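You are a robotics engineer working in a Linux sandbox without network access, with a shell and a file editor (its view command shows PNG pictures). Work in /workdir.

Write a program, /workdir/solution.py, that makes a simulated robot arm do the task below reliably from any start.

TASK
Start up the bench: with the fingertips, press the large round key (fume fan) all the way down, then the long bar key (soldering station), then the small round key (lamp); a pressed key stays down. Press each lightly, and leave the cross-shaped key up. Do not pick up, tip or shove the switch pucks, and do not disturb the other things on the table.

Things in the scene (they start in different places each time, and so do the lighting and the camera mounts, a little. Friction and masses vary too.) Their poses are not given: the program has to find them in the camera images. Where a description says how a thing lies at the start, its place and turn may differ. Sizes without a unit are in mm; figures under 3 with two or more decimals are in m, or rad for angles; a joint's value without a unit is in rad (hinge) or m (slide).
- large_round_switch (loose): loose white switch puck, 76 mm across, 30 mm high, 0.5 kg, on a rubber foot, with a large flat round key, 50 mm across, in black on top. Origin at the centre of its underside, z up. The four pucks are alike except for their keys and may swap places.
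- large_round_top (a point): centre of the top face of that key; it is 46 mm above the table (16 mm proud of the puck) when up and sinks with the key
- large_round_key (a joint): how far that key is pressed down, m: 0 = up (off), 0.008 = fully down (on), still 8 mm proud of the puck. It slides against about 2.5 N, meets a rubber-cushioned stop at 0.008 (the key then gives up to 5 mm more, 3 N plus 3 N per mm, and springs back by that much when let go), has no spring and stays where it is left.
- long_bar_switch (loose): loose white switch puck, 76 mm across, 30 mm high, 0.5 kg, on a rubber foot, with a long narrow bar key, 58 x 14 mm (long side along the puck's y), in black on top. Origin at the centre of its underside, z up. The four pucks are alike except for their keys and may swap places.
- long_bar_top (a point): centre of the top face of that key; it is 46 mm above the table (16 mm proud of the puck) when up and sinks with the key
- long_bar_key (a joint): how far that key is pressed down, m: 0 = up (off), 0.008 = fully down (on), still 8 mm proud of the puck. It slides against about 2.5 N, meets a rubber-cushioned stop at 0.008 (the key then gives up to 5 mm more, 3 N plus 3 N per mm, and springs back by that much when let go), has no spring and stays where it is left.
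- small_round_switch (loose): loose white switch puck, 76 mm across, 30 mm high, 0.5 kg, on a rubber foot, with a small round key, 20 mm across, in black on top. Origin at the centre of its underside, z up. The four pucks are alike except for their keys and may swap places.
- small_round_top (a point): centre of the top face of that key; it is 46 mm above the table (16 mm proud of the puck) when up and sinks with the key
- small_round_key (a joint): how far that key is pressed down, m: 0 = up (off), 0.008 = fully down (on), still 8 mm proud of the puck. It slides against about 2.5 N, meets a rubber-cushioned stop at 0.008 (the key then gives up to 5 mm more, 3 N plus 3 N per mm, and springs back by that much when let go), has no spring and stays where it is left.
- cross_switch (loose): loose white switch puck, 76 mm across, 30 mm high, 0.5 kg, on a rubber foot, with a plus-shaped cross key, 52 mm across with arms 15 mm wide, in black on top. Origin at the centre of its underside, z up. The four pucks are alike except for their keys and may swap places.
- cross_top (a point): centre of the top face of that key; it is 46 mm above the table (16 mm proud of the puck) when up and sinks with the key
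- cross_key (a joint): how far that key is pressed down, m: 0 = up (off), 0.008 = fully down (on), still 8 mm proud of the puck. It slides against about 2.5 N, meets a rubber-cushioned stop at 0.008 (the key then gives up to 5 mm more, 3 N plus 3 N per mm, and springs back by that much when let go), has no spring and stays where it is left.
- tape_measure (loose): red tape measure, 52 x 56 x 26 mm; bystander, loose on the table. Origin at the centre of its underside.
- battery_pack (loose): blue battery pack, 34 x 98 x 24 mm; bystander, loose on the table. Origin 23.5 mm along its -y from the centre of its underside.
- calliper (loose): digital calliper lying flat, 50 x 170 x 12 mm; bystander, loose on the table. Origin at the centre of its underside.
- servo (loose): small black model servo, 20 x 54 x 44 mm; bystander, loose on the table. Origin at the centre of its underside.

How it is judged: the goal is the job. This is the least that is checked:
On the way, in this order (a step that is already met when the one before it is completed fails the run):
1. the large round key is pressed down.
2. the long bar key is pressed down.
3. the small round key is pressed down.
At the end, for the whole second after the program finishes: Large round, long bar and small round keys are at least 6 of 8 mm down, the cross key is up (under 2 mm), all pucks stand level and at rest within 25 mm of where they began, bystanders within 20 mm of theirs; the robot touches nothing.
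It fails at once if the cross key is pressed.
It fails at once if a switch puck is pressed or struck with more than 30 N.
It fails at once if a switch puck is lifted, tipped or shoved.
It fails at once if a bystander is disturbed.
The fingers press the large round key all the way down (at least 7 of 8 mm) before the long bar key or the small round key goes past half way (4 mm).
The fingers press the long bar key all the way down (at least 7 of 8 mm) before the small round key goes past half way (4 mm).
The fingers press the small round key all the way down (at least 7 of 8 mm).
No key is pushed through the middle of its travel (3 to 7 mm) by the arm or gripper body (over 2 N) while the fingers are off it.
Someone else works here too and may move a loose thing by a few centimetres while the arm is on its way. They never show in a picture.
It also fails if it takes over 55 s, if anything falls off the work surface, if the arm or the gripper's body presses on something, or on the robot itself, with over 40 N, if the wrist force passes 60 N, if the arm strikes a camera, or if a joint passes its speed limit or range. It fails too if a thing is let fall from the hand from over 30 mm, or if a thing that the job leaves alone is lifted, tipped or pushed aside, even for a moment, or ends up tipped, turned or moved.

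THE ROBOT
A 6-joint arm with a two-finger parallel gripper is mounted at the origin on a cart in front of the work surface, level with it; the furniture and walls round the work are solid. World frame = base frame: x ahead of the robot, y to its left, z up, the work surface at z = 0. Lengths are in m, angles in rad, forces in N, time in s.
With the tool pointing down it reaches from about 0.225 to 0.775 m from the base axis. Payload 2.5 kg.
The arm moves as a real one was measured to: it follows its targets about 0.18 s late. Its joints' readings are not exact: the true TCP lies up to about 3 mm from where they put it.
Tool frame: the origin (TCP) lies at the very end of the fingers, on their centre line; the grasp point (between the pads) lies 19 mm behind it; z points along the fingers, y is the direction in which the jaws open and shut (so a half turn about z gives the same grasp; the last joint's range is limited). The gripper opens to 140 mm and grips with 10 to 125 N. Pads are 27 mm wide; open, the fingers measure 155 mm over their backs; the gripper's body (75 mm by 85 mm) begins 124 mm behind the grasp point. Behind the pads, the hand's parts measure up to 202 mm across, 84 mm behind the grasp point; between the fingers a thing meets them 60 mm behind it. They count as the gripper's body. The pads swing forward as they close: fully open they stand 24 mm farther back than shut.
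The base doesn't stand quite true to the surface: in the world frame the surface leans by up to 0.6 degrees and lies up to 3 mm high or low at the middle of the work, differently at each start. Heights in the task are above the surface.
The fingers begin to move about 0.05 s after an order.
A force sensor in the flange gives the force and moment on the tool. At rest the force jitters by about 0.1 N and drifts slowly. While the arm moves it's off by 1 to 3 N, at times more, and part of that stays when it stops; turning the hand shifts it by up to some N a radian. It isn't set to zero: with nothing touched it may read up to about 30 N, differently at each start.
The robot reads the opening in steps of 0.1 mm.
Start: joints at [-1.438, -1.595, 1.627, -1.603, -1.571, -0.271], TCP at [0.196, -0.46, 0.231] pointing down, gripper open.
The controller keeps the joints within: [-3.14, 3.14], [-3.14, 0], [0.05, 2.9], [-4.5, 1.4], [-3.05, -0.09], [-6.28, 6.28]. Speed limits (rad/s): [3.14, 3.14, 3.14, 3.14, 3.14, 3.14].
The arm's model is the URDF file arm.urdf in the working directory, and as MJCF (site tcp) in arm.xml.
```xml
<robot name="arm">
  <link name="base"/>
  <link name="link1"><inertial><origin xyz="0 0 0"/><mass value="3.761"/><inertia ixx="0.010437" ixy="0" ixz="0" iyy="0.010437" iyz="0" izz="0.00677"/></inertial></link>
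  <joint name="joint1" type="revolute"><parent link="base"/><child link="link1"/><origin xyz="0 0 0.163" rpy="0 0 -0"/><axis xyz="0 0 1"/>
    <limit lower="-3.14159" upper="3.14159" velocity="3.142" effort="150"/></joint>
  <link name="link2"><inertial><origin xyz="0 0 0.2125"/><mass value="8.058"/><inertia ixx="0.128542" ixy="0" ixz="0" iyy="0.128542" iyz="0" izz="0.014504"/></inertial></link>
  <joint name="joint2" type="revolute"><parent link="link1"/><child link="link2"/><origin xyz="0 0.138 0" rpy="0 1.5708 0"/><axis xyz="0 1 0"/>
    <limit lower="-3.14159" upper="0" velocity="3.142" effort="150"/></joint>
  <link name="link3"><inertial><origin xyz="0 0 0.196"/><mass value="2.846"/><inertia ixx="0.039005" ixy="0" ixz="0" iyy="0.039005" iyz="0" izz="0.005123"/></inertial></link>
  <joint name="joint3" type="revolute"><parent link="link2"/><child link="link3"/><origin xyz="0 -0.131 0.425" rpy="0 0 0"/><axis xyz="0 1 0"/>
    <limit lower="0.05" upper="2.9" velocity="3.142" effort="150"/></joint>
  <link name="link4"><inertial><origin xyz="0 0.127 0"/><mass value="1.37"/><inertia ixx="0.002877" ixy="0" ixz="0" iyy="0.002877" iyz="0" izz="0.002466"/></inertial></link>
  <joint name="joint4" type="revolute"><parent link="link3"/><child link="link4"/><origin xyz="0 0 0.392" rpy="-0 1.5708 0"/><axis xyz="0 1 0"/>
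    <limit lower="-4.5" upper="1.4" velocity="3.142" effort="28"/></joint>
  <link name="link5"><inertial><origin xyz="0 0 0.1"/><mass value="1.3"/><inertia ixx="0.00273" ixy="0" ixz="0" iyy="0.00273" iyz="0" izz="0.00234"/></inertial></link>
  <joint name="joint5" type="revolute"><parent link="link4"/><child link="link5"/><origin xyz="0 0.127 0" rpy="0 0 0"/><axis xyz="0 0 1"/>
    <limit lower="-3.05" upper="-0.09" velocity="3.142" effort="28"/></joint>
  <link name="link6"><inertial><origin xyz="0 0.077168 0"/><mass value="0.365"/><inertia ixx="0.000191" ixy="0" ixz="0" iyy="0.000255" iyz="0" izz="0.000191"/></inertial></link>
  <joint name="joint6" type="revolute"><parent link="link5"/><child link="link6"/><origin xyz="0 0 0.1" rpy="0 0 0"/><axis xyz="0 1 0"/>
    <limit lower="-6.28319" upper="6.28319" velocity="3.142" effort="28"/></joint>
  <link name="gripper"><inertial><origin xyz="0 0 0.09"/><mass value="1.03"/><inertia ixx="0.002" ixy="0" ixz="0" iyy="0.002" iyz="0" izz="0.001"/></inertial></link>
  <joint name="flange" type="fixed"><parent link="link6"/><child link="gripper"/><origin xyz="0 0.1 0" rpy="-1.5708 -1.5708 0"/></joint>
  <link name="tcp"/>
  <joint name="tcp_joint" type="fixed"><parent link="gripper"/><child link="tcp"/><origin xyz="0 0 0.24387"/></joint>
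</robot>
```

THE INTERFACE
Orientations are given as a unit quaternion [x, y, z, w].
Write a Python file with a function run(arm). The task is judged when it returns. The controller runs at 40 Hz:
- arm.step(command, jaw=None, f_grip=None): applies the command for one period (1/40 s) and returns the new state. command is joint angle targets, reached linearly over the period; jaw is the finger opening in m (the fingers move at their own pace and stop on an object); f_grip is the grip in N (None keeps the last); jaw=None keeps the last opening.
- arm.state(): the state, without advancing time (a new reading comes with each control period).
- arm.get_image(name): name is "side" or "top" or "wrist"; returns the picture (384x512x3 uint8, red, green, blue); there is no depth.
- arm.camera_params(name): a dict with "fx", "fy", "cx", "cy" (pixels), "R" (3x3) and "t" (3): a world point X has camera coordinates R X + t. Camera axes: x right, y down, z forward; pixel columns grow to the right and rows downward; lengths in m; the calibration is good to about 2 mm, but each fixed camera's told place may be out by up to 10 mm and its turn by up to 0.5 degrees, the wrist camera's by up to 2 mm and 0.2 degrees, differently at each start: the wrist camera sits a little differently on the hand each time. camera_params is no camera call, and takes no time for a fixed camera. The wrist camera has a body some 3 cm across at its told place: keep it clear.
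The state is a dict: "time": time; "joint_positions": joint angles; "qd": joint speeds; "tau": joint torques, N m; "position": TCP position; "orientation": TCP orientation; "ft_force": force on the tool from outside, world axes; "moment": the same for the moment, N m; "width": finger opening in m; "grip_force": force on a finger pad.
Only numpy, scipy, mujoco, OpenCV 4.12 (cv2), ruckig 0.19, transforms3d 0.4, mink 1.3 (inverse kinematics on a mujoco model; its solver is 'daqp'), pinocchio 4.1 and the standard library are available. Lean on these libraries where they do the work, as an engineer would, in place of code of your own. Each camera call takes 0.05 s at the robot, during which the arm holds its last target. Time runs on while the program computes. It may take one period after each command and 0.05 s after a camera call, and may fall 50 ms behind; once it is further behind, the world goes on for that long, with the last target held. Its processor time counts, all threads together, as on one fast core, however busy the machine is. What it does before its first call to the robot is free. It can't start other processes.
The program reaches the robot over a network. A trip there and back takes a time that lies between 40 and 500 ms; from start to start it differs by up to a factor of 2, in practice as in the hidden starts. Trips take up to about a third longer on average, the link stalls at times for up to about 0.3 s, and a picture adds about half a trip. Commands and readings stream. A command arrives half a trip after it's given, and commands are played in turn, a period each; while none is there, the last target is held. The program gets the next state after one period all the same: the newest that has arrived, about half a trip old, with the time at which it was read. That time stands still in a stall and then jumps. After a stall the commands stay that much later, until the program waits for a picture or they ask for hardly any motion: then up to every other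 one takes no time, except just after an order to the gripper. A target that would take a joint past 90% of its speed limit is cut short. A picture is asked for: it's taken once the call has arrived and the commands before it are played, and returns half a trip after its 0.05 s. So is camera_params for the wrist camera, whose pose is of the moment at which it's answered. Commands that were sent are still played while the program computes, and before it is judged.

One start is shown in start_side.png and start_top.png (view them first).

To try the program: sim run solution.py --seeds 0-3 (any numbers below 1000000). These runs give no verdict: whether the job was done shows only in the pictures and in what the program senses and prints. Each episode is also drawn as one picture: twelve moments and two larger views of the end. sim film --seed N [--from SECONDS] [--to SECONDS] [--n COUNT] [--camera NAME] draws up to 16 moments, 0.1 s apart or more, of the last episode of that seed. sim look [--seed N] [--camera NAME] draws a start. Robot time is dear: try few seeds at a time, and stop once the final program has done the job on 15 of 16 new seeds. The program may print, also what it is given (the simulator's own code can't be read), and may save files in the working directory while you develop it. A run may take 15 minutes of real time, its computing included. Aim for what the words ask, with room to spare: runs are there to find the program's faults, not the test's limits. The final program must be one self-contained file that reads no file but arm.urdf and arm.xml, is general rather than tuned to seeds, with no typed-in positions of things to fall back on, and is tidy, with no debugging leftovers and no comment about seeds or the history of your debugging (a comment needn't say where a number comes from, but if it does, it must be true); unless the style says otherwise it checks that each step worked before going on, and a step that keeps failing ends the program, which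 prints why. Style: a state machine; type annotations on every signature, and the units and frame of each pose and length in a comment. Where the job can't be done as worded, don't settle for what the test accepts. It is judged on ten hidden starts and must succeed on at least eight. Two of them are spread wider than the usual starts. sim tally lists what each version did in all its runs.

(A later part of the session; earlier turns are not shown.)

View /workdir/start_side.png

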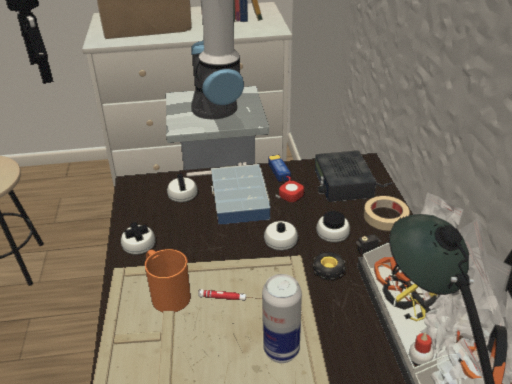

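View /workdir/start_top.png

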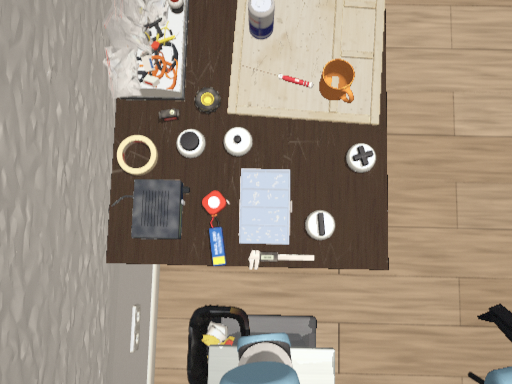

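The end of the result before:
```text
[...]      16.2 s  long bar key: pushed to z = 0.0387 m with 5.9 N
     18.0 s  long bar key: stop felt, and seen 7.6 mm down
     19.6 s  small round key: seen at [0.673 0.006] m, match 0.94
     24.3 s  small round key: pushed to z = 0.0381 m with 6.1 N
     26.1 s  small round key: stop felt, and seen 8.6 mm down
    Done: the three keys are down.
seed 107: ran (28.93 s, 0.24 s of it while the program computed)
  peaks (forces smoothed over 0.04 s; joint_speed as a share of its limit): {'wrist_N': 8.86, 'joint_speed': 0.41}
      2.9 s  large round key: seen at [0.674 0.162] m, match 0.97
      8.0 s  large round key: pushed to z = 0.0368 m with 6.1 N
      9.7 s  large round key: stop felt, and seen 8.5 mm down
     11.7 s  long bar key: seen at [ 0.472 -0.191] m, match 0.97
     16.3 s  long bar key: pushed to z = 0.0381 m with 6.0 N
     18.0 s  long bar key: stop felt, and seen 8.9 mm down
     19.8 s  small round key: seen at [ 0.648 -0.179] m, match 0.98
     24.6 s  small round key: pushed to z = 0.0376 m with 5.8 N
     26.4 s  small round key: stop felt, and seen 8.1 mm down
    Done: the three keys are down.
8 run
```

```bash
cd /workdir; cp $(ls -t pics/film_*_105.png|head -1) m.png; sed -n 28,80p solution.py; sed -n '/^class State/,$p' solution.py; awk 'length>110' solution.py
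```

View /workdir/m.png

```text


PRESS_ORDER = (Key.LARGE_ROUND, Key.LONG_BAR, Key.SMALL_ROUND)

# Puck geometry: m, heights above the work surface.
PUCK_RADIUS = 0.038
PUCK_TOP = 0.030
PUCK_FACE_RADIUS = 0.032  # the flat part of the top, inside the rounded shoulder
PUCK_WALL = (0.004, 0.012, 0.020)  # heights at which the puck has its full radius
KEY_TOP = 0.046
KEY_TRAVEL = 0.008

# Vision.
SEARCH_AREA = ((0.20, 0.80), (-0.55, 0.55))  # m, world x and y ranges in reach
SEARCH_CELL = 0.0025  # m on the work surface per cell of the search map
FIT_RADIUS = 0.046  # m round a puck's centre that is compared with the model
MIN_MATCH = 0.6  # share of the picture's variance that the model must explain
MIN_CONTRAST = 0.3  # log brightness of the white puck over its key or the bench
# Boxes that cover the shut hand: (half x, half y, z from, z to), m, tool frame.
HAND_BOXES = ((0.016, 0.011, -0.07, 0.0), (0.016, 0.022, -0.07, -0.05),
              (0.016, 0.080, -0.13, -0.07))

# Motion: m, world frame; heights are of the TCP.
PERIOD = 1 / 40  # s
LOOK_HEIGHT = 0.105  # also the height of travel between the pucks
LOOK_BACK = 0.045  # m along world -x, so that the fingers do not hide the puck
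WIDE_LOOK_HEIGHT = 0.22
HOVER_HEIGHT = KEY_TOP + 0.016
CREEP_HEIGHT = KEY_TOP - 0.002  # the cushion cannot bottom out above this height
FLOOR_HEIGHT = KEY_TOP - KEY_TRAVEL - 0.011  # the stop must be felt above this height
TRAVEL_SPEED = 0.45  # m/s
TOUCH_SPEED = 0.02  # m/s
CREEP_SPEED = 0.008  # m/s
CREEP_LEAD = 0.001  # m that the target may run below the last reported height
SLIDE_LEAD = 0.002  # m, the same while the key slides and only its cushion lies ahead
AIM_TOLERANCE = 0.004  # m in the plane of the surface
GRIP = 20.0  # N

# Pressing: N along world z, above the reading at rest.
SLIDE_FORCES = (0.8, 4.0)  # range in which the key is taken to be sliding
STOP_FORCE = 5.5
STOP_RISE = 3.0  # growth over the last STOP_SPAN that tells the cushion from friction
STOP_SPAN = 0.002  # m
MAX_FORCE = 12.0
MIN_SEEN_DEPTH = 0.003  # m; a rough cross-check, as the felt stop is what shows full travel

MAX_FAILURES = 4  # for one key
DEADLINE = 52.0  # s


class GiveUp(Exception):
    """The job cannot be finished; the message says why."""

class State(Enum):
    SURVEY = auto()  # find the pucks with the top camera
    AIM = auto()  # measure the next puck with the wrist camera
    SEARCH = auto()  # look for it from higher up
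    HOVER = auto()  # stand over its key and check that it has not been moved
    PRESS = auto()  # push until the stop is felt
    VERIFY = auto()  # see that the key stayed down
    PARK = auto()
    DONE = auto()


class BenchStartUp:
    """Each state's method does one step, checks it and returns the next state."""

    def __init__(self, robot: Robot) -> None:
        self.robot = robot
        self.pending = list(PRESS_ORDER)
        self.pucks: dict[Key, Puck] = {}  # latest sighting of each
        self.aim_pose = robot.pose  # m and rad, world frame: where the key was measured from
        self.up_depth = 0.0  # m, the key's apparent depth before any press
        self.felt_stop = False
        self.presses = 0  # of the current key
        self.failures = 0  # for the current key

    @property
    def key(self) -> Key:
        return self.pending[0]

    def run(self) -> None:
        steps: dict[State, Callable[[], State]] = {
            State.SURVEY: self.survey, State.AIM: self.aim, State.SEARCH: self.search,
            State.HOVER: self.hover, State.PRESS: self.press, State.VERIFY: self.verify,
            State.PARK: self.park}
        state = State.SURVEY
        while state is not State.DONE:
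            if self.pending and self.robot.state["time"] > DEADLINE:
                raise GiveUp(f"out of time before {state.name} of the {self.key.value} key")
            state = steps[state]()

    def report(self, text: str) -> None:
        print(f"{self.robot.state['time']:5.1f} s  {self.key.value} key: {text}")

    def retry(self, why: str, state: State) -> State:
        """Count a failed step and go on at state, unless it keeps failing."""
        self.failures += 1
        if self.failures > MAX_FAILURES:
            raise GiveUp(f"{self.key.value} key, after {self.failures} failed steps: {why}")
        self.report(why)
        return state

    def sight(self, pose: np.ndarray) -> Optional[Puck]:
        """Measure the current puck from pose (x, y, z in m and yaw in rad, world frame)."""
        expected = self.pucks[self.key].xy
        self.robot.rise(LOOK_HEIGHT)
        self.robot.move(pose)
        view = self.robot.view("wrist")
        for xy in sorted(ring_candidates(view, 8), key=lambda p: np.linalg.norm(p - expected)):
            puck = identify(view, xy, stride=3)
            if puck and puck.key is self.key:
                self.pucks[self.key] = Patch(view, puck.xy, stride=1).fit(puck, with_heights=True)
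                return self.pucks[self.key]
        return None

    def survey(self) -> State:
        self.robot.rise(self.robot.home[2])
        self.robot.move(self.robot.home)
        view = self.robot.view("top")
        self.pucks.update(find_pucks(view, ring_candidates(view, 10), stride=1))
        missing = [key.value for key in self.pending if key not in self.pucks]
        if missing:
            return self.retry(f"the top camera does not show: {', '.join(missing)}", State.SURVEY)
        return State.AIM

    def aim(self) -> State:
        self.aim_pose = look_pose(self.pucks[self.key].xy, LOOK_HEIGHT)
        puck = self.sight(self.aim_pose)
        if puck is None:
            return self.retry("not where it was last seen", State.SEARCH)
        if self.presses == 0:
            self.up_depth = puck.depth
        self.report(f"seen at {np.round(puck.xy, 3)} m, match {puck.match:.2f}")
        return State.HOVER

    def search(self) -> State:
        if self.sight(look_pose(self.pucks[self.key].xy, WIDE_LOOK_HEIGHT)) is None:
            return self.retry("not seen from higher up either", State.SURVEY)
        return State.AIM

    def hover(self) -> State:
        puck = self.pucks[self.key]
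        self.robot.move(np.r_[puck.xy, LOOK_HEIGHT - 0.02, 0.0])
        self.robot.move(np.r_[puck.xy, HOVER_HEIGHT, 0.0])
        now = Patch(self.robot.view("wrist"), puck.xy, stride=2).fit(puck, with_heights=False)
        if now.match < MIN_MATCH or np.linalg.norm(now.xy - puck.xy) > AIM_TOLERANCE:
            return self.retry("no longer under the fingertips", State.AIM)
        if self.robot.state["width"] > 0.003:
            return self.retry("the fingers have not shut", State.AIM)
        return State.PRESS

    def press(self) -> State:
        """Push down until the force grows like the cushion's.

        Near the stop the target never leads the last reported height by more than
        a short way, which bounds the force however late the readings come.
        """
        robot = self.robot
        zero = robot.resting_force()
        approach = robot.line(np.r_[robot.pose[:2], CREEP_HEIGHT, 0.0], TOUCH_SPEED)
        needed = STOP_FORCE + 1.5 * min(self.presses, 2)  # a repeated press is a little firmer
        heights, forces = [robot.state["position"][2]], [0.0]  # m, world z; N
        force = 0.0  # N, smoothed
        self.presses += 1
        self.felt_stop = False
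        while robot.state["time"] < DEADLINE:
            if approach:
                robot.step(approach.pop(0))
            else:
                lead = SLIDE_LEAD if SLIDE_FORCES[0] < force < SLIDE_FORCES[1] else CREEP_LEAD
                z = max(robot.pose[2] - CREEP_SPEED * PERIOD, heights[-1] - lead)
                robot.step(np.r_[robot.pose[:2], min(z, robot.pose[2]), 0.0])
            heights.append(robot.state["position"][2])
            forces.append(robot.state["ft_force"][2] - zero)
            force = float(np.mean(forces[-3:]))
            earlier = [f for z, f in zip(heights, forces) if z > heights[-1] + STOP_SPAN][-4:]
            self.felt_stop = bool(earlier) and force > needed and force - np.mean(earlier) > STOP_RISE
            if self.felt_stop or force > MAX_FORCE or heights[-1] < FLOOR_HEIGHT:
                break
        self.report(f"pushed to z = {heights[-1]:.4f} m with {forces[-1]:.1f} N")
        robot.rise(LOOK_HEIGHT)
        return State.VERIFY

    def verify(self) -> State:
        puck = self.sight(self.aim_pose)  # the same view and shadows as before the press
        if puck is None:
            return self.retry("lost from view after the press", State.SEARCH)
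        sunk = puck.depth - self.up_depth  # m
        if not self.felt_stop:
            return self.retry("its stop was not felt", State.HOVER)
        if sunk < MIN_SEEN_DEPTH:
            return self.retry(f"seen only {1000 * sunk:.1f} mm down", State.HOVER)
        self.report(f"stop felt, and seen {1000 * sunk:.1f} mm down")
        self.pending.pop(0)
        self.presses = self.failures = 0
        return State.AIM if self.pending else State.PARK

    def park(self) -> State:
        self.robot.jaw = 0.02
        self.robot.rise(LOOK_HEIGHT + 0.03)
        self.robot.settle()
        return State.DONE


def run(arm: Any) -> None:
    robot = Robot(arm)
    try:
        BenchStartUp(robot).run()
        print("Done: the three keys are down.")
    except GiveUp as reason:
        print(f"Stopped: {reason}")
        robot.rise(LOOK_HEIGHT)
        robot.settle()
        view = View(grey, valid, intrinsics, self.mount_rotation @ axes.T, position + axes @ self.mount_centre)
```

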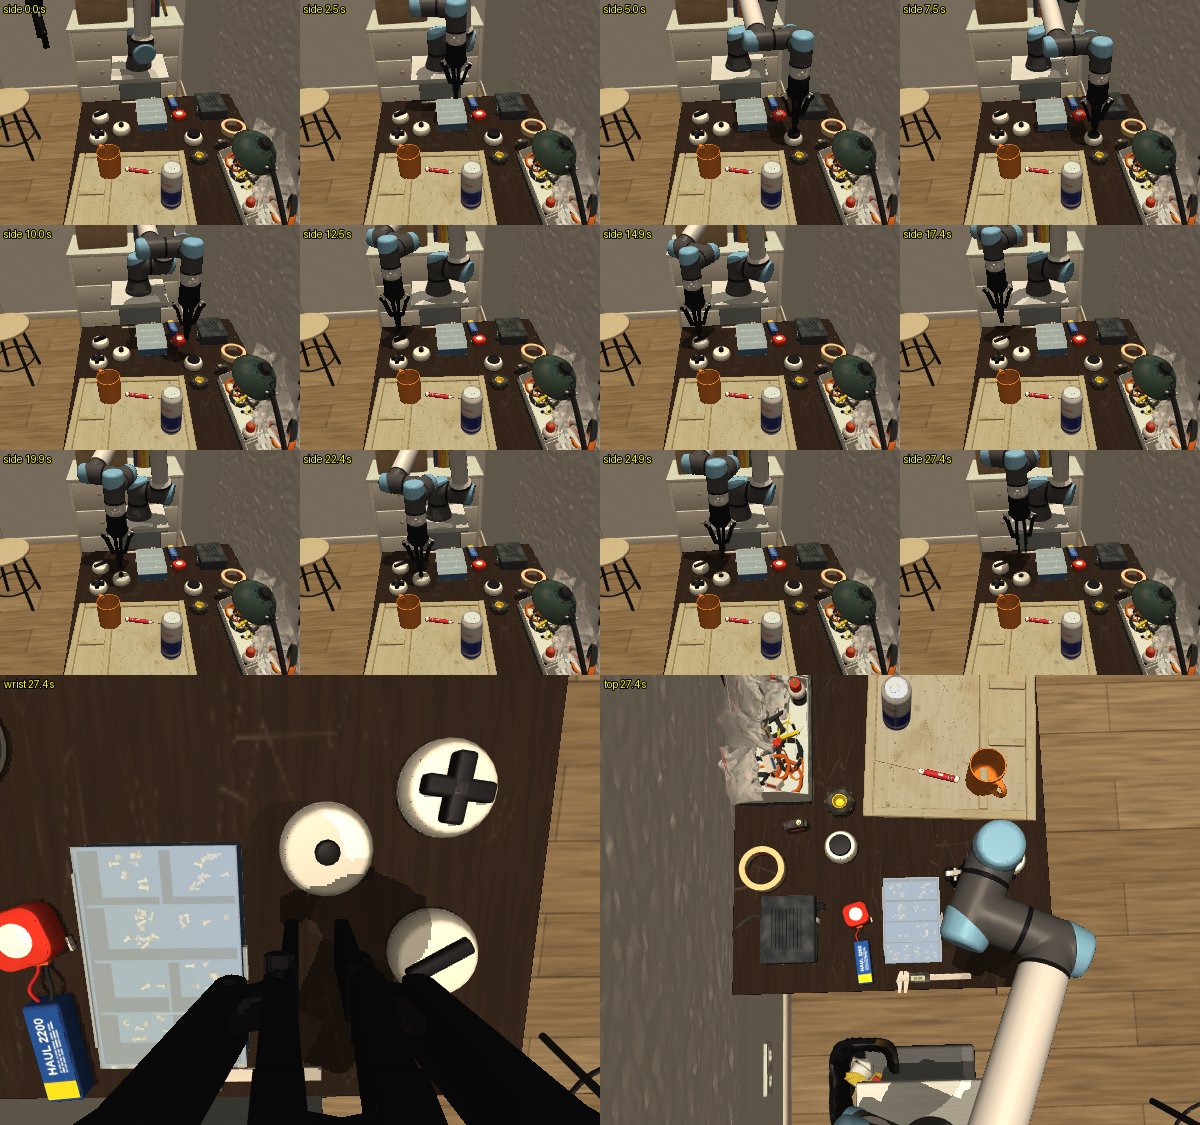

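```bash
cd /workdir; sim run solution.py --seeds 108-115 | grep -v -e drawn -e printed -e pushed; sim tally; python -c "
import cv2,glob,numpy as np,os
im=[cv2.resize(cv2.imread(max(glob.glob(f'pics/film_*_{s}.png'),key=os.path.getmtime))[[*range(0,225),*range(450,675)]][:,:],None,fx=1,fy=1) for s in range(100,116)]
t=[np.hstack([i[70:200,40:280],i[295:425,940:1180]]) for i in im]
cv2.imwrite('m.png',cv2.resize(np.vstack([np.hstack(t[k:k+2]) for k in range(0,16,2)]),None,fx=1.6,fy=1.6,interpolation=cv2.INTER_CUBIC))"
```

View /workdir/m.png

```text
seed 108: ran (26.99 s, 0.21 s of it while the program computed)
  peaks (forces smoothed over 0.04 s; joint_speed as a share of its limit): {'wrist_N': 8.5, 'joint_speed': 0.23}
      2.7 s  large round key: seen at [ 0.454 -0.21 ] m, match 0.95
      9.0 s  large round key: stop felt, and seen 8.8 mm down
     10.6 s  long bar key: seen at [ 0.577 -0.163] m, match 0.97
     16.9 s  long bar key: stop felt, and seen 10.3 mm down
     18.5 s  small round key: seen at [0.673 0.004] m, match 0.98
     24.4 s  small round key: stop felt, and seen 8.6 mm down
    Done: the three keys are down.
seed 109: ran (26.84 s, 0.44 s of it while the program computed)
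  peaks (forces smoothed over 0.04 s; joint_speed as a share of its limit): {'wrist_N': 7.94, 'joint_speed': 0.32}
      2.9 s  large round key: seen at [ 0.624 -0.201] m, match 0.86
      8.5 s  large round key: stop felt, and seen 8.5 mm down
     10.1 s  long bar key: seen at [ 0.479 -0.209] m, match 0.92
     15.8 s  long bar key: stop felt, and seen 7.7 mm down
     17.9 s  small round key: seen at [0.692 0.193] m, match 0.93
     24.3 s  small round key: stop felt, and seen 8.8 mm down
    Done: the three keys are down.
seed 110: ran (27.48 s, 0.34 s of it while the program computed)
  peaks (forces smoothed over 0.04 s; joint_speed as a share of its limit): {'wrist_N': 7.74, 'joint_speed': 0.37}
      2.7 s  large round key: seen at [ 0.65  -0.098] m, match 0.93
      8.9 s  large round key: stop felt, and seen 8.4 mm down
     10.3 s  long bar key: seen at [ 0.651 -0.214] m, match 0.94
     16.9 s  long bar key: stop felt, and seen 8.6 mm down
     18.9 s  small round key: seen at [0.619 0.174] m, match 0.96
     25.0 s  small round key: stop felt, and seen 8.7 mm down
    Done: the three keys are down.
seed 111: ran (26.69 s, 0.66 s of it while the program computed)
  peaks (forces smoothed over 0.04 s; joint_speed as a share of its limit): {'wrist_N': 8.35, 'joint_speed': 0.37}
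      3.0 s  large round key: seen at [ 0.67  -0.105] m, match 0.94
      8.7 s  large round key: stop felt, and seen 7.2 mm down
     10.6 s  long bar key: seen at [0.648 0.195] m, match 0.94
     16.6 s  long bar key: stop felt, and seen 7.7 mm down
     18.5 s  small round key: seen at [ 0.557 -0.191] m, match 0.94
     24.2 s  small round key: stop felt, and seen 9.7 mm down
    Done: the three keys are down.
seed 112: ran (27.82 s, 0.35 s of it while the program computed)
  peaks (forces smoothed over 0.04 s; joint_speed as a share of its limit): {'wrist_N': 8.05, 'joint_speed': 0.29}
      2.5 s  large round key: seen at [ 0.63  -0.238] m, match 0.96
      8.9 s  large round key: stop felt, and seen 8.4 mm down
     10.5 s  long bar key: seen at [ 0.667 -0.004] m, match 0.96
     17.3 s  long bar key: stop felt, and seen 8.2 mm down
     18.8 s  small round key: seen at [ 0.531 -0.172] m, match 0.97
     25.3 s  small round key: stop felt, and seen 8.2 mm down
    Done: the three keys are down.
seed 113: ran (26.41 s, 0.42 s of it while the program computed)
  peaks (forces smoothed over 0.04 s; joint_speed as a share of its limit): {'wrist_N': 8.63, 'joint_speed': 0.35}
      2.8 s  large round key: seen at [ 0.428 -0.21 ] m, match 0.85
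      8.4 s  large round key: stop felt, and seen 8.2 mm down
     10.5 s  long bar key: seen at [0.627 0.186] m, match 0.92
     16.4 s  long bar key: stop felt, and seen 7.7 mm down
     18.2 s  small round key: seen at [ 0.631 -0.078] m, match 0.94
     23.9 s  small round key: stop felt, and seen 7.7 mm down
    Done: the three keys are down.
seed 114: ran (27.9 s, 0.63 s of it while the program computed)
  peaks (forces smoothed over 0.04 s; joint_speed as a share of its limit): {'wrist_N': 8.12, 'joint_speed': 0.35}
      2.9 s  large round key: seen at [ 0.651 -0.24 ] m, match 0.96
      9.2 s  large round key: stop felt, and seen 8.6 mm down
     10.8 s  long bar key: seen at [ 0.456 -0.137] m, match 0.97
     17.3 s  long bar key: stop felt, and seen 8.8 mm down
     18.9 s  small round key: seen at [ 0.568 -0.138] m, match 0.98
     25.4 s  small round key: stop felt, and seen 9.1 mm down
    Done: the three keys are down.
seed 115: ran (30.8 s, 0.57 s of it while the program computed)
  peaks (forces smoothed over 0.04 s; joint_speed as a share of its limit): {'wrist_N': 8.07, 'joint_speed': 0.29}
      3.0 s  large round key: seen at [ 0.663 -0.226] m, match 0.97
     10.1 s  large round key: stop felt, and seen 8.2 mm down
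     11.8 s  long bar key: seen at [ 0.673 -0.077] m, match 0.97
     18.9 s  long bar key: stop felt, and seen 8.2 mm down
     20.8 s  small round key: seen at [0.696 0.161] m, match 0.97
     28.1 s  small round key: stop felt, and seen 8.9 mm down
    Done: the three keys are down.
8 run
version 1, probe.py: 1 runs, on seeds 1; peak wrist force 0 N, highest fall 0 mm, largest shift of a thing to be left alone 0 mm
version 2, probe.py: 1 runs, on seeds 1; peak wrist force 12 N, highest fall 0 mm, largest shift of a thing to be left alone 0 mm
version 3, solution.py: 4 runs, on seeds 0-3; peak wrist force 8 N, highest fall 0 mm, largest shift of a thing to be left alone 0 mm
version 4, dump.py: 5 runs, on seeds 3-7; peak wrist force 8 N, highest fall 0 mm, largest shift of a thing to be left alone 0 mm
version 5, fault.py: 2 runs, on seeds 8-9; peak wrist force 7 N, highest fall 0 mm, largest shift of a thing to be left alone 0 mm
version 6, lag.py: 1 runs, on seeds 3; peak wrist force 7 N, highest fall 0 mm, largest shift of a thing to be left alone 0 mm
version 7, lag.py: 1 runs, on seeds 3; peak wrist force 8 N, highest fall 0 mm, largest shift of a thing to be left alone 0 mm
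version 8, solution.py as it stands: 16 runs, on seeds 100-115; peak wrist force 9 N, highest fall 0 mm, largest shift of a thing to be left alone 0 mm
```

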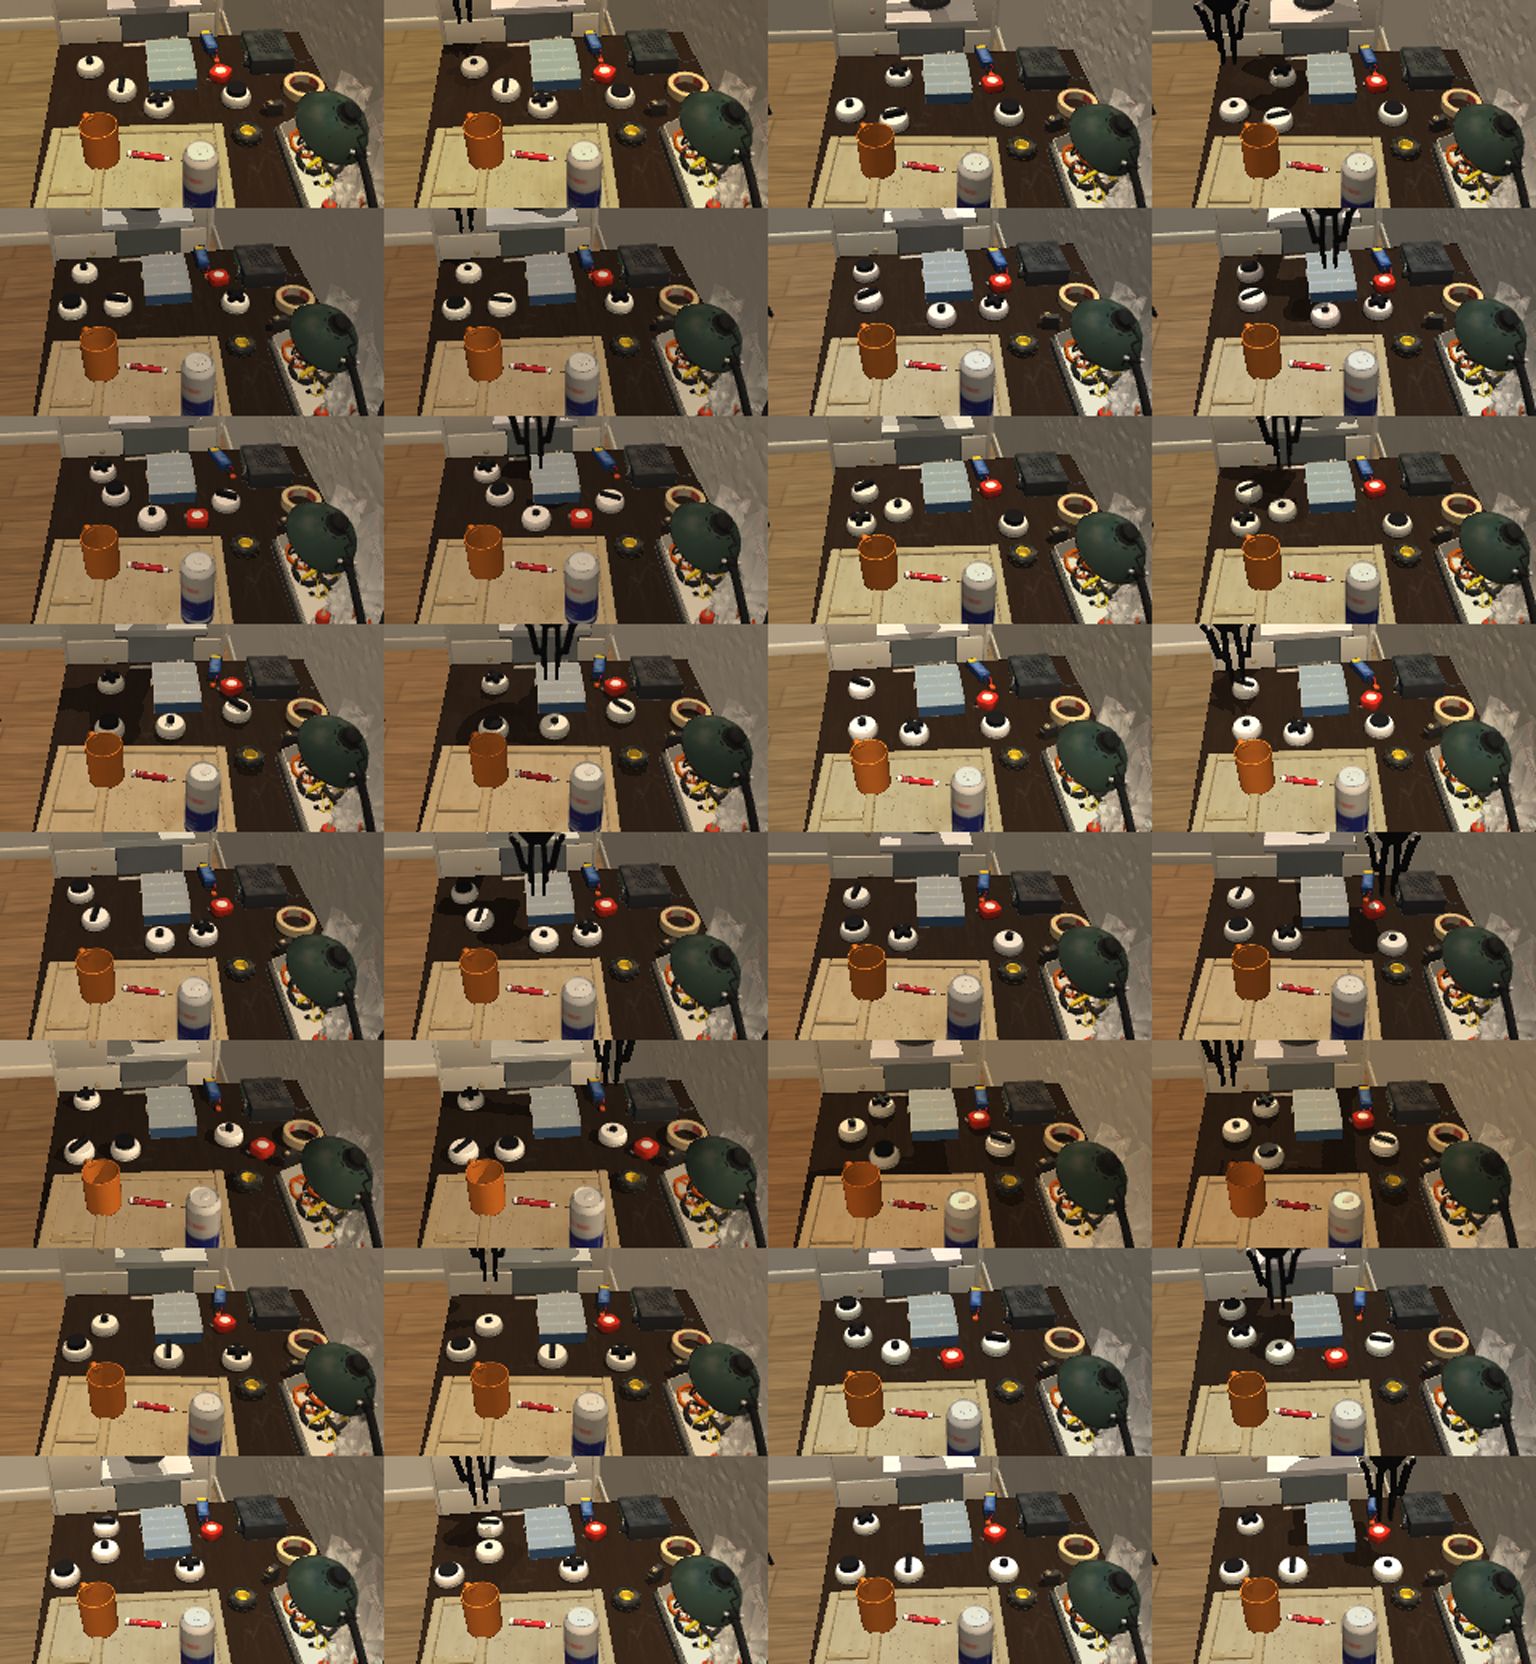

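```bash
cd /workdir; rm -rf d probe.py dump.py fault.py lag.py tail_*.py off*.py m.png p_*.png __pycache__; ls; sim tally solution.py
```

```text
arm.urdf
arm.xml
pics
solution.py
start_side.png
start_top.png
version 1, probe.py: 1 runs, on seeds 1; peak wrist force 0 N, highest fall 0 mm, largest shift of a thing to be left alone 0 mm
version 2, probe.py: 1 runs, on seeds 1; peak wrist force 12 N, highest fall 0 mm, largest shift of a thing to be left alone 0 mm
version 3, solution.py: 4 runs, on seeds 0-3; peak wrist force 8 N, highest fall 0 mm, largest shift of a thing to be left alone 0 mm
version 4, dump.py: 5 runs, on seeds 3-7; peak wrist force 8 N, highest fall 0 mm, largest shift of a thing to be left alone 0 mm
version 5, fault.py: 2 runs, on seeds 8-9; peak wrist force 7 N, highest fall 0 mm, largest shift of a thing to be left alone 0 mm
version 6, lag.py: 1 runs, on seeds 3; peak wrist force 7 N, highest fall 0 mm, largest shift of a thing to be left alone 0 mm
version 7, lag.py: 1 runs, on seeds 3; peak wrist force 8 N, highest fall 0 mm, largest shift of a thing to be left alone 0 mm
version 8, solution.py as it stands: 16 runs, on seeds 100-115; peak wrist force 9 N, highest fall 0 mm, largest shift of a thing to be left alone 0 mm
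```

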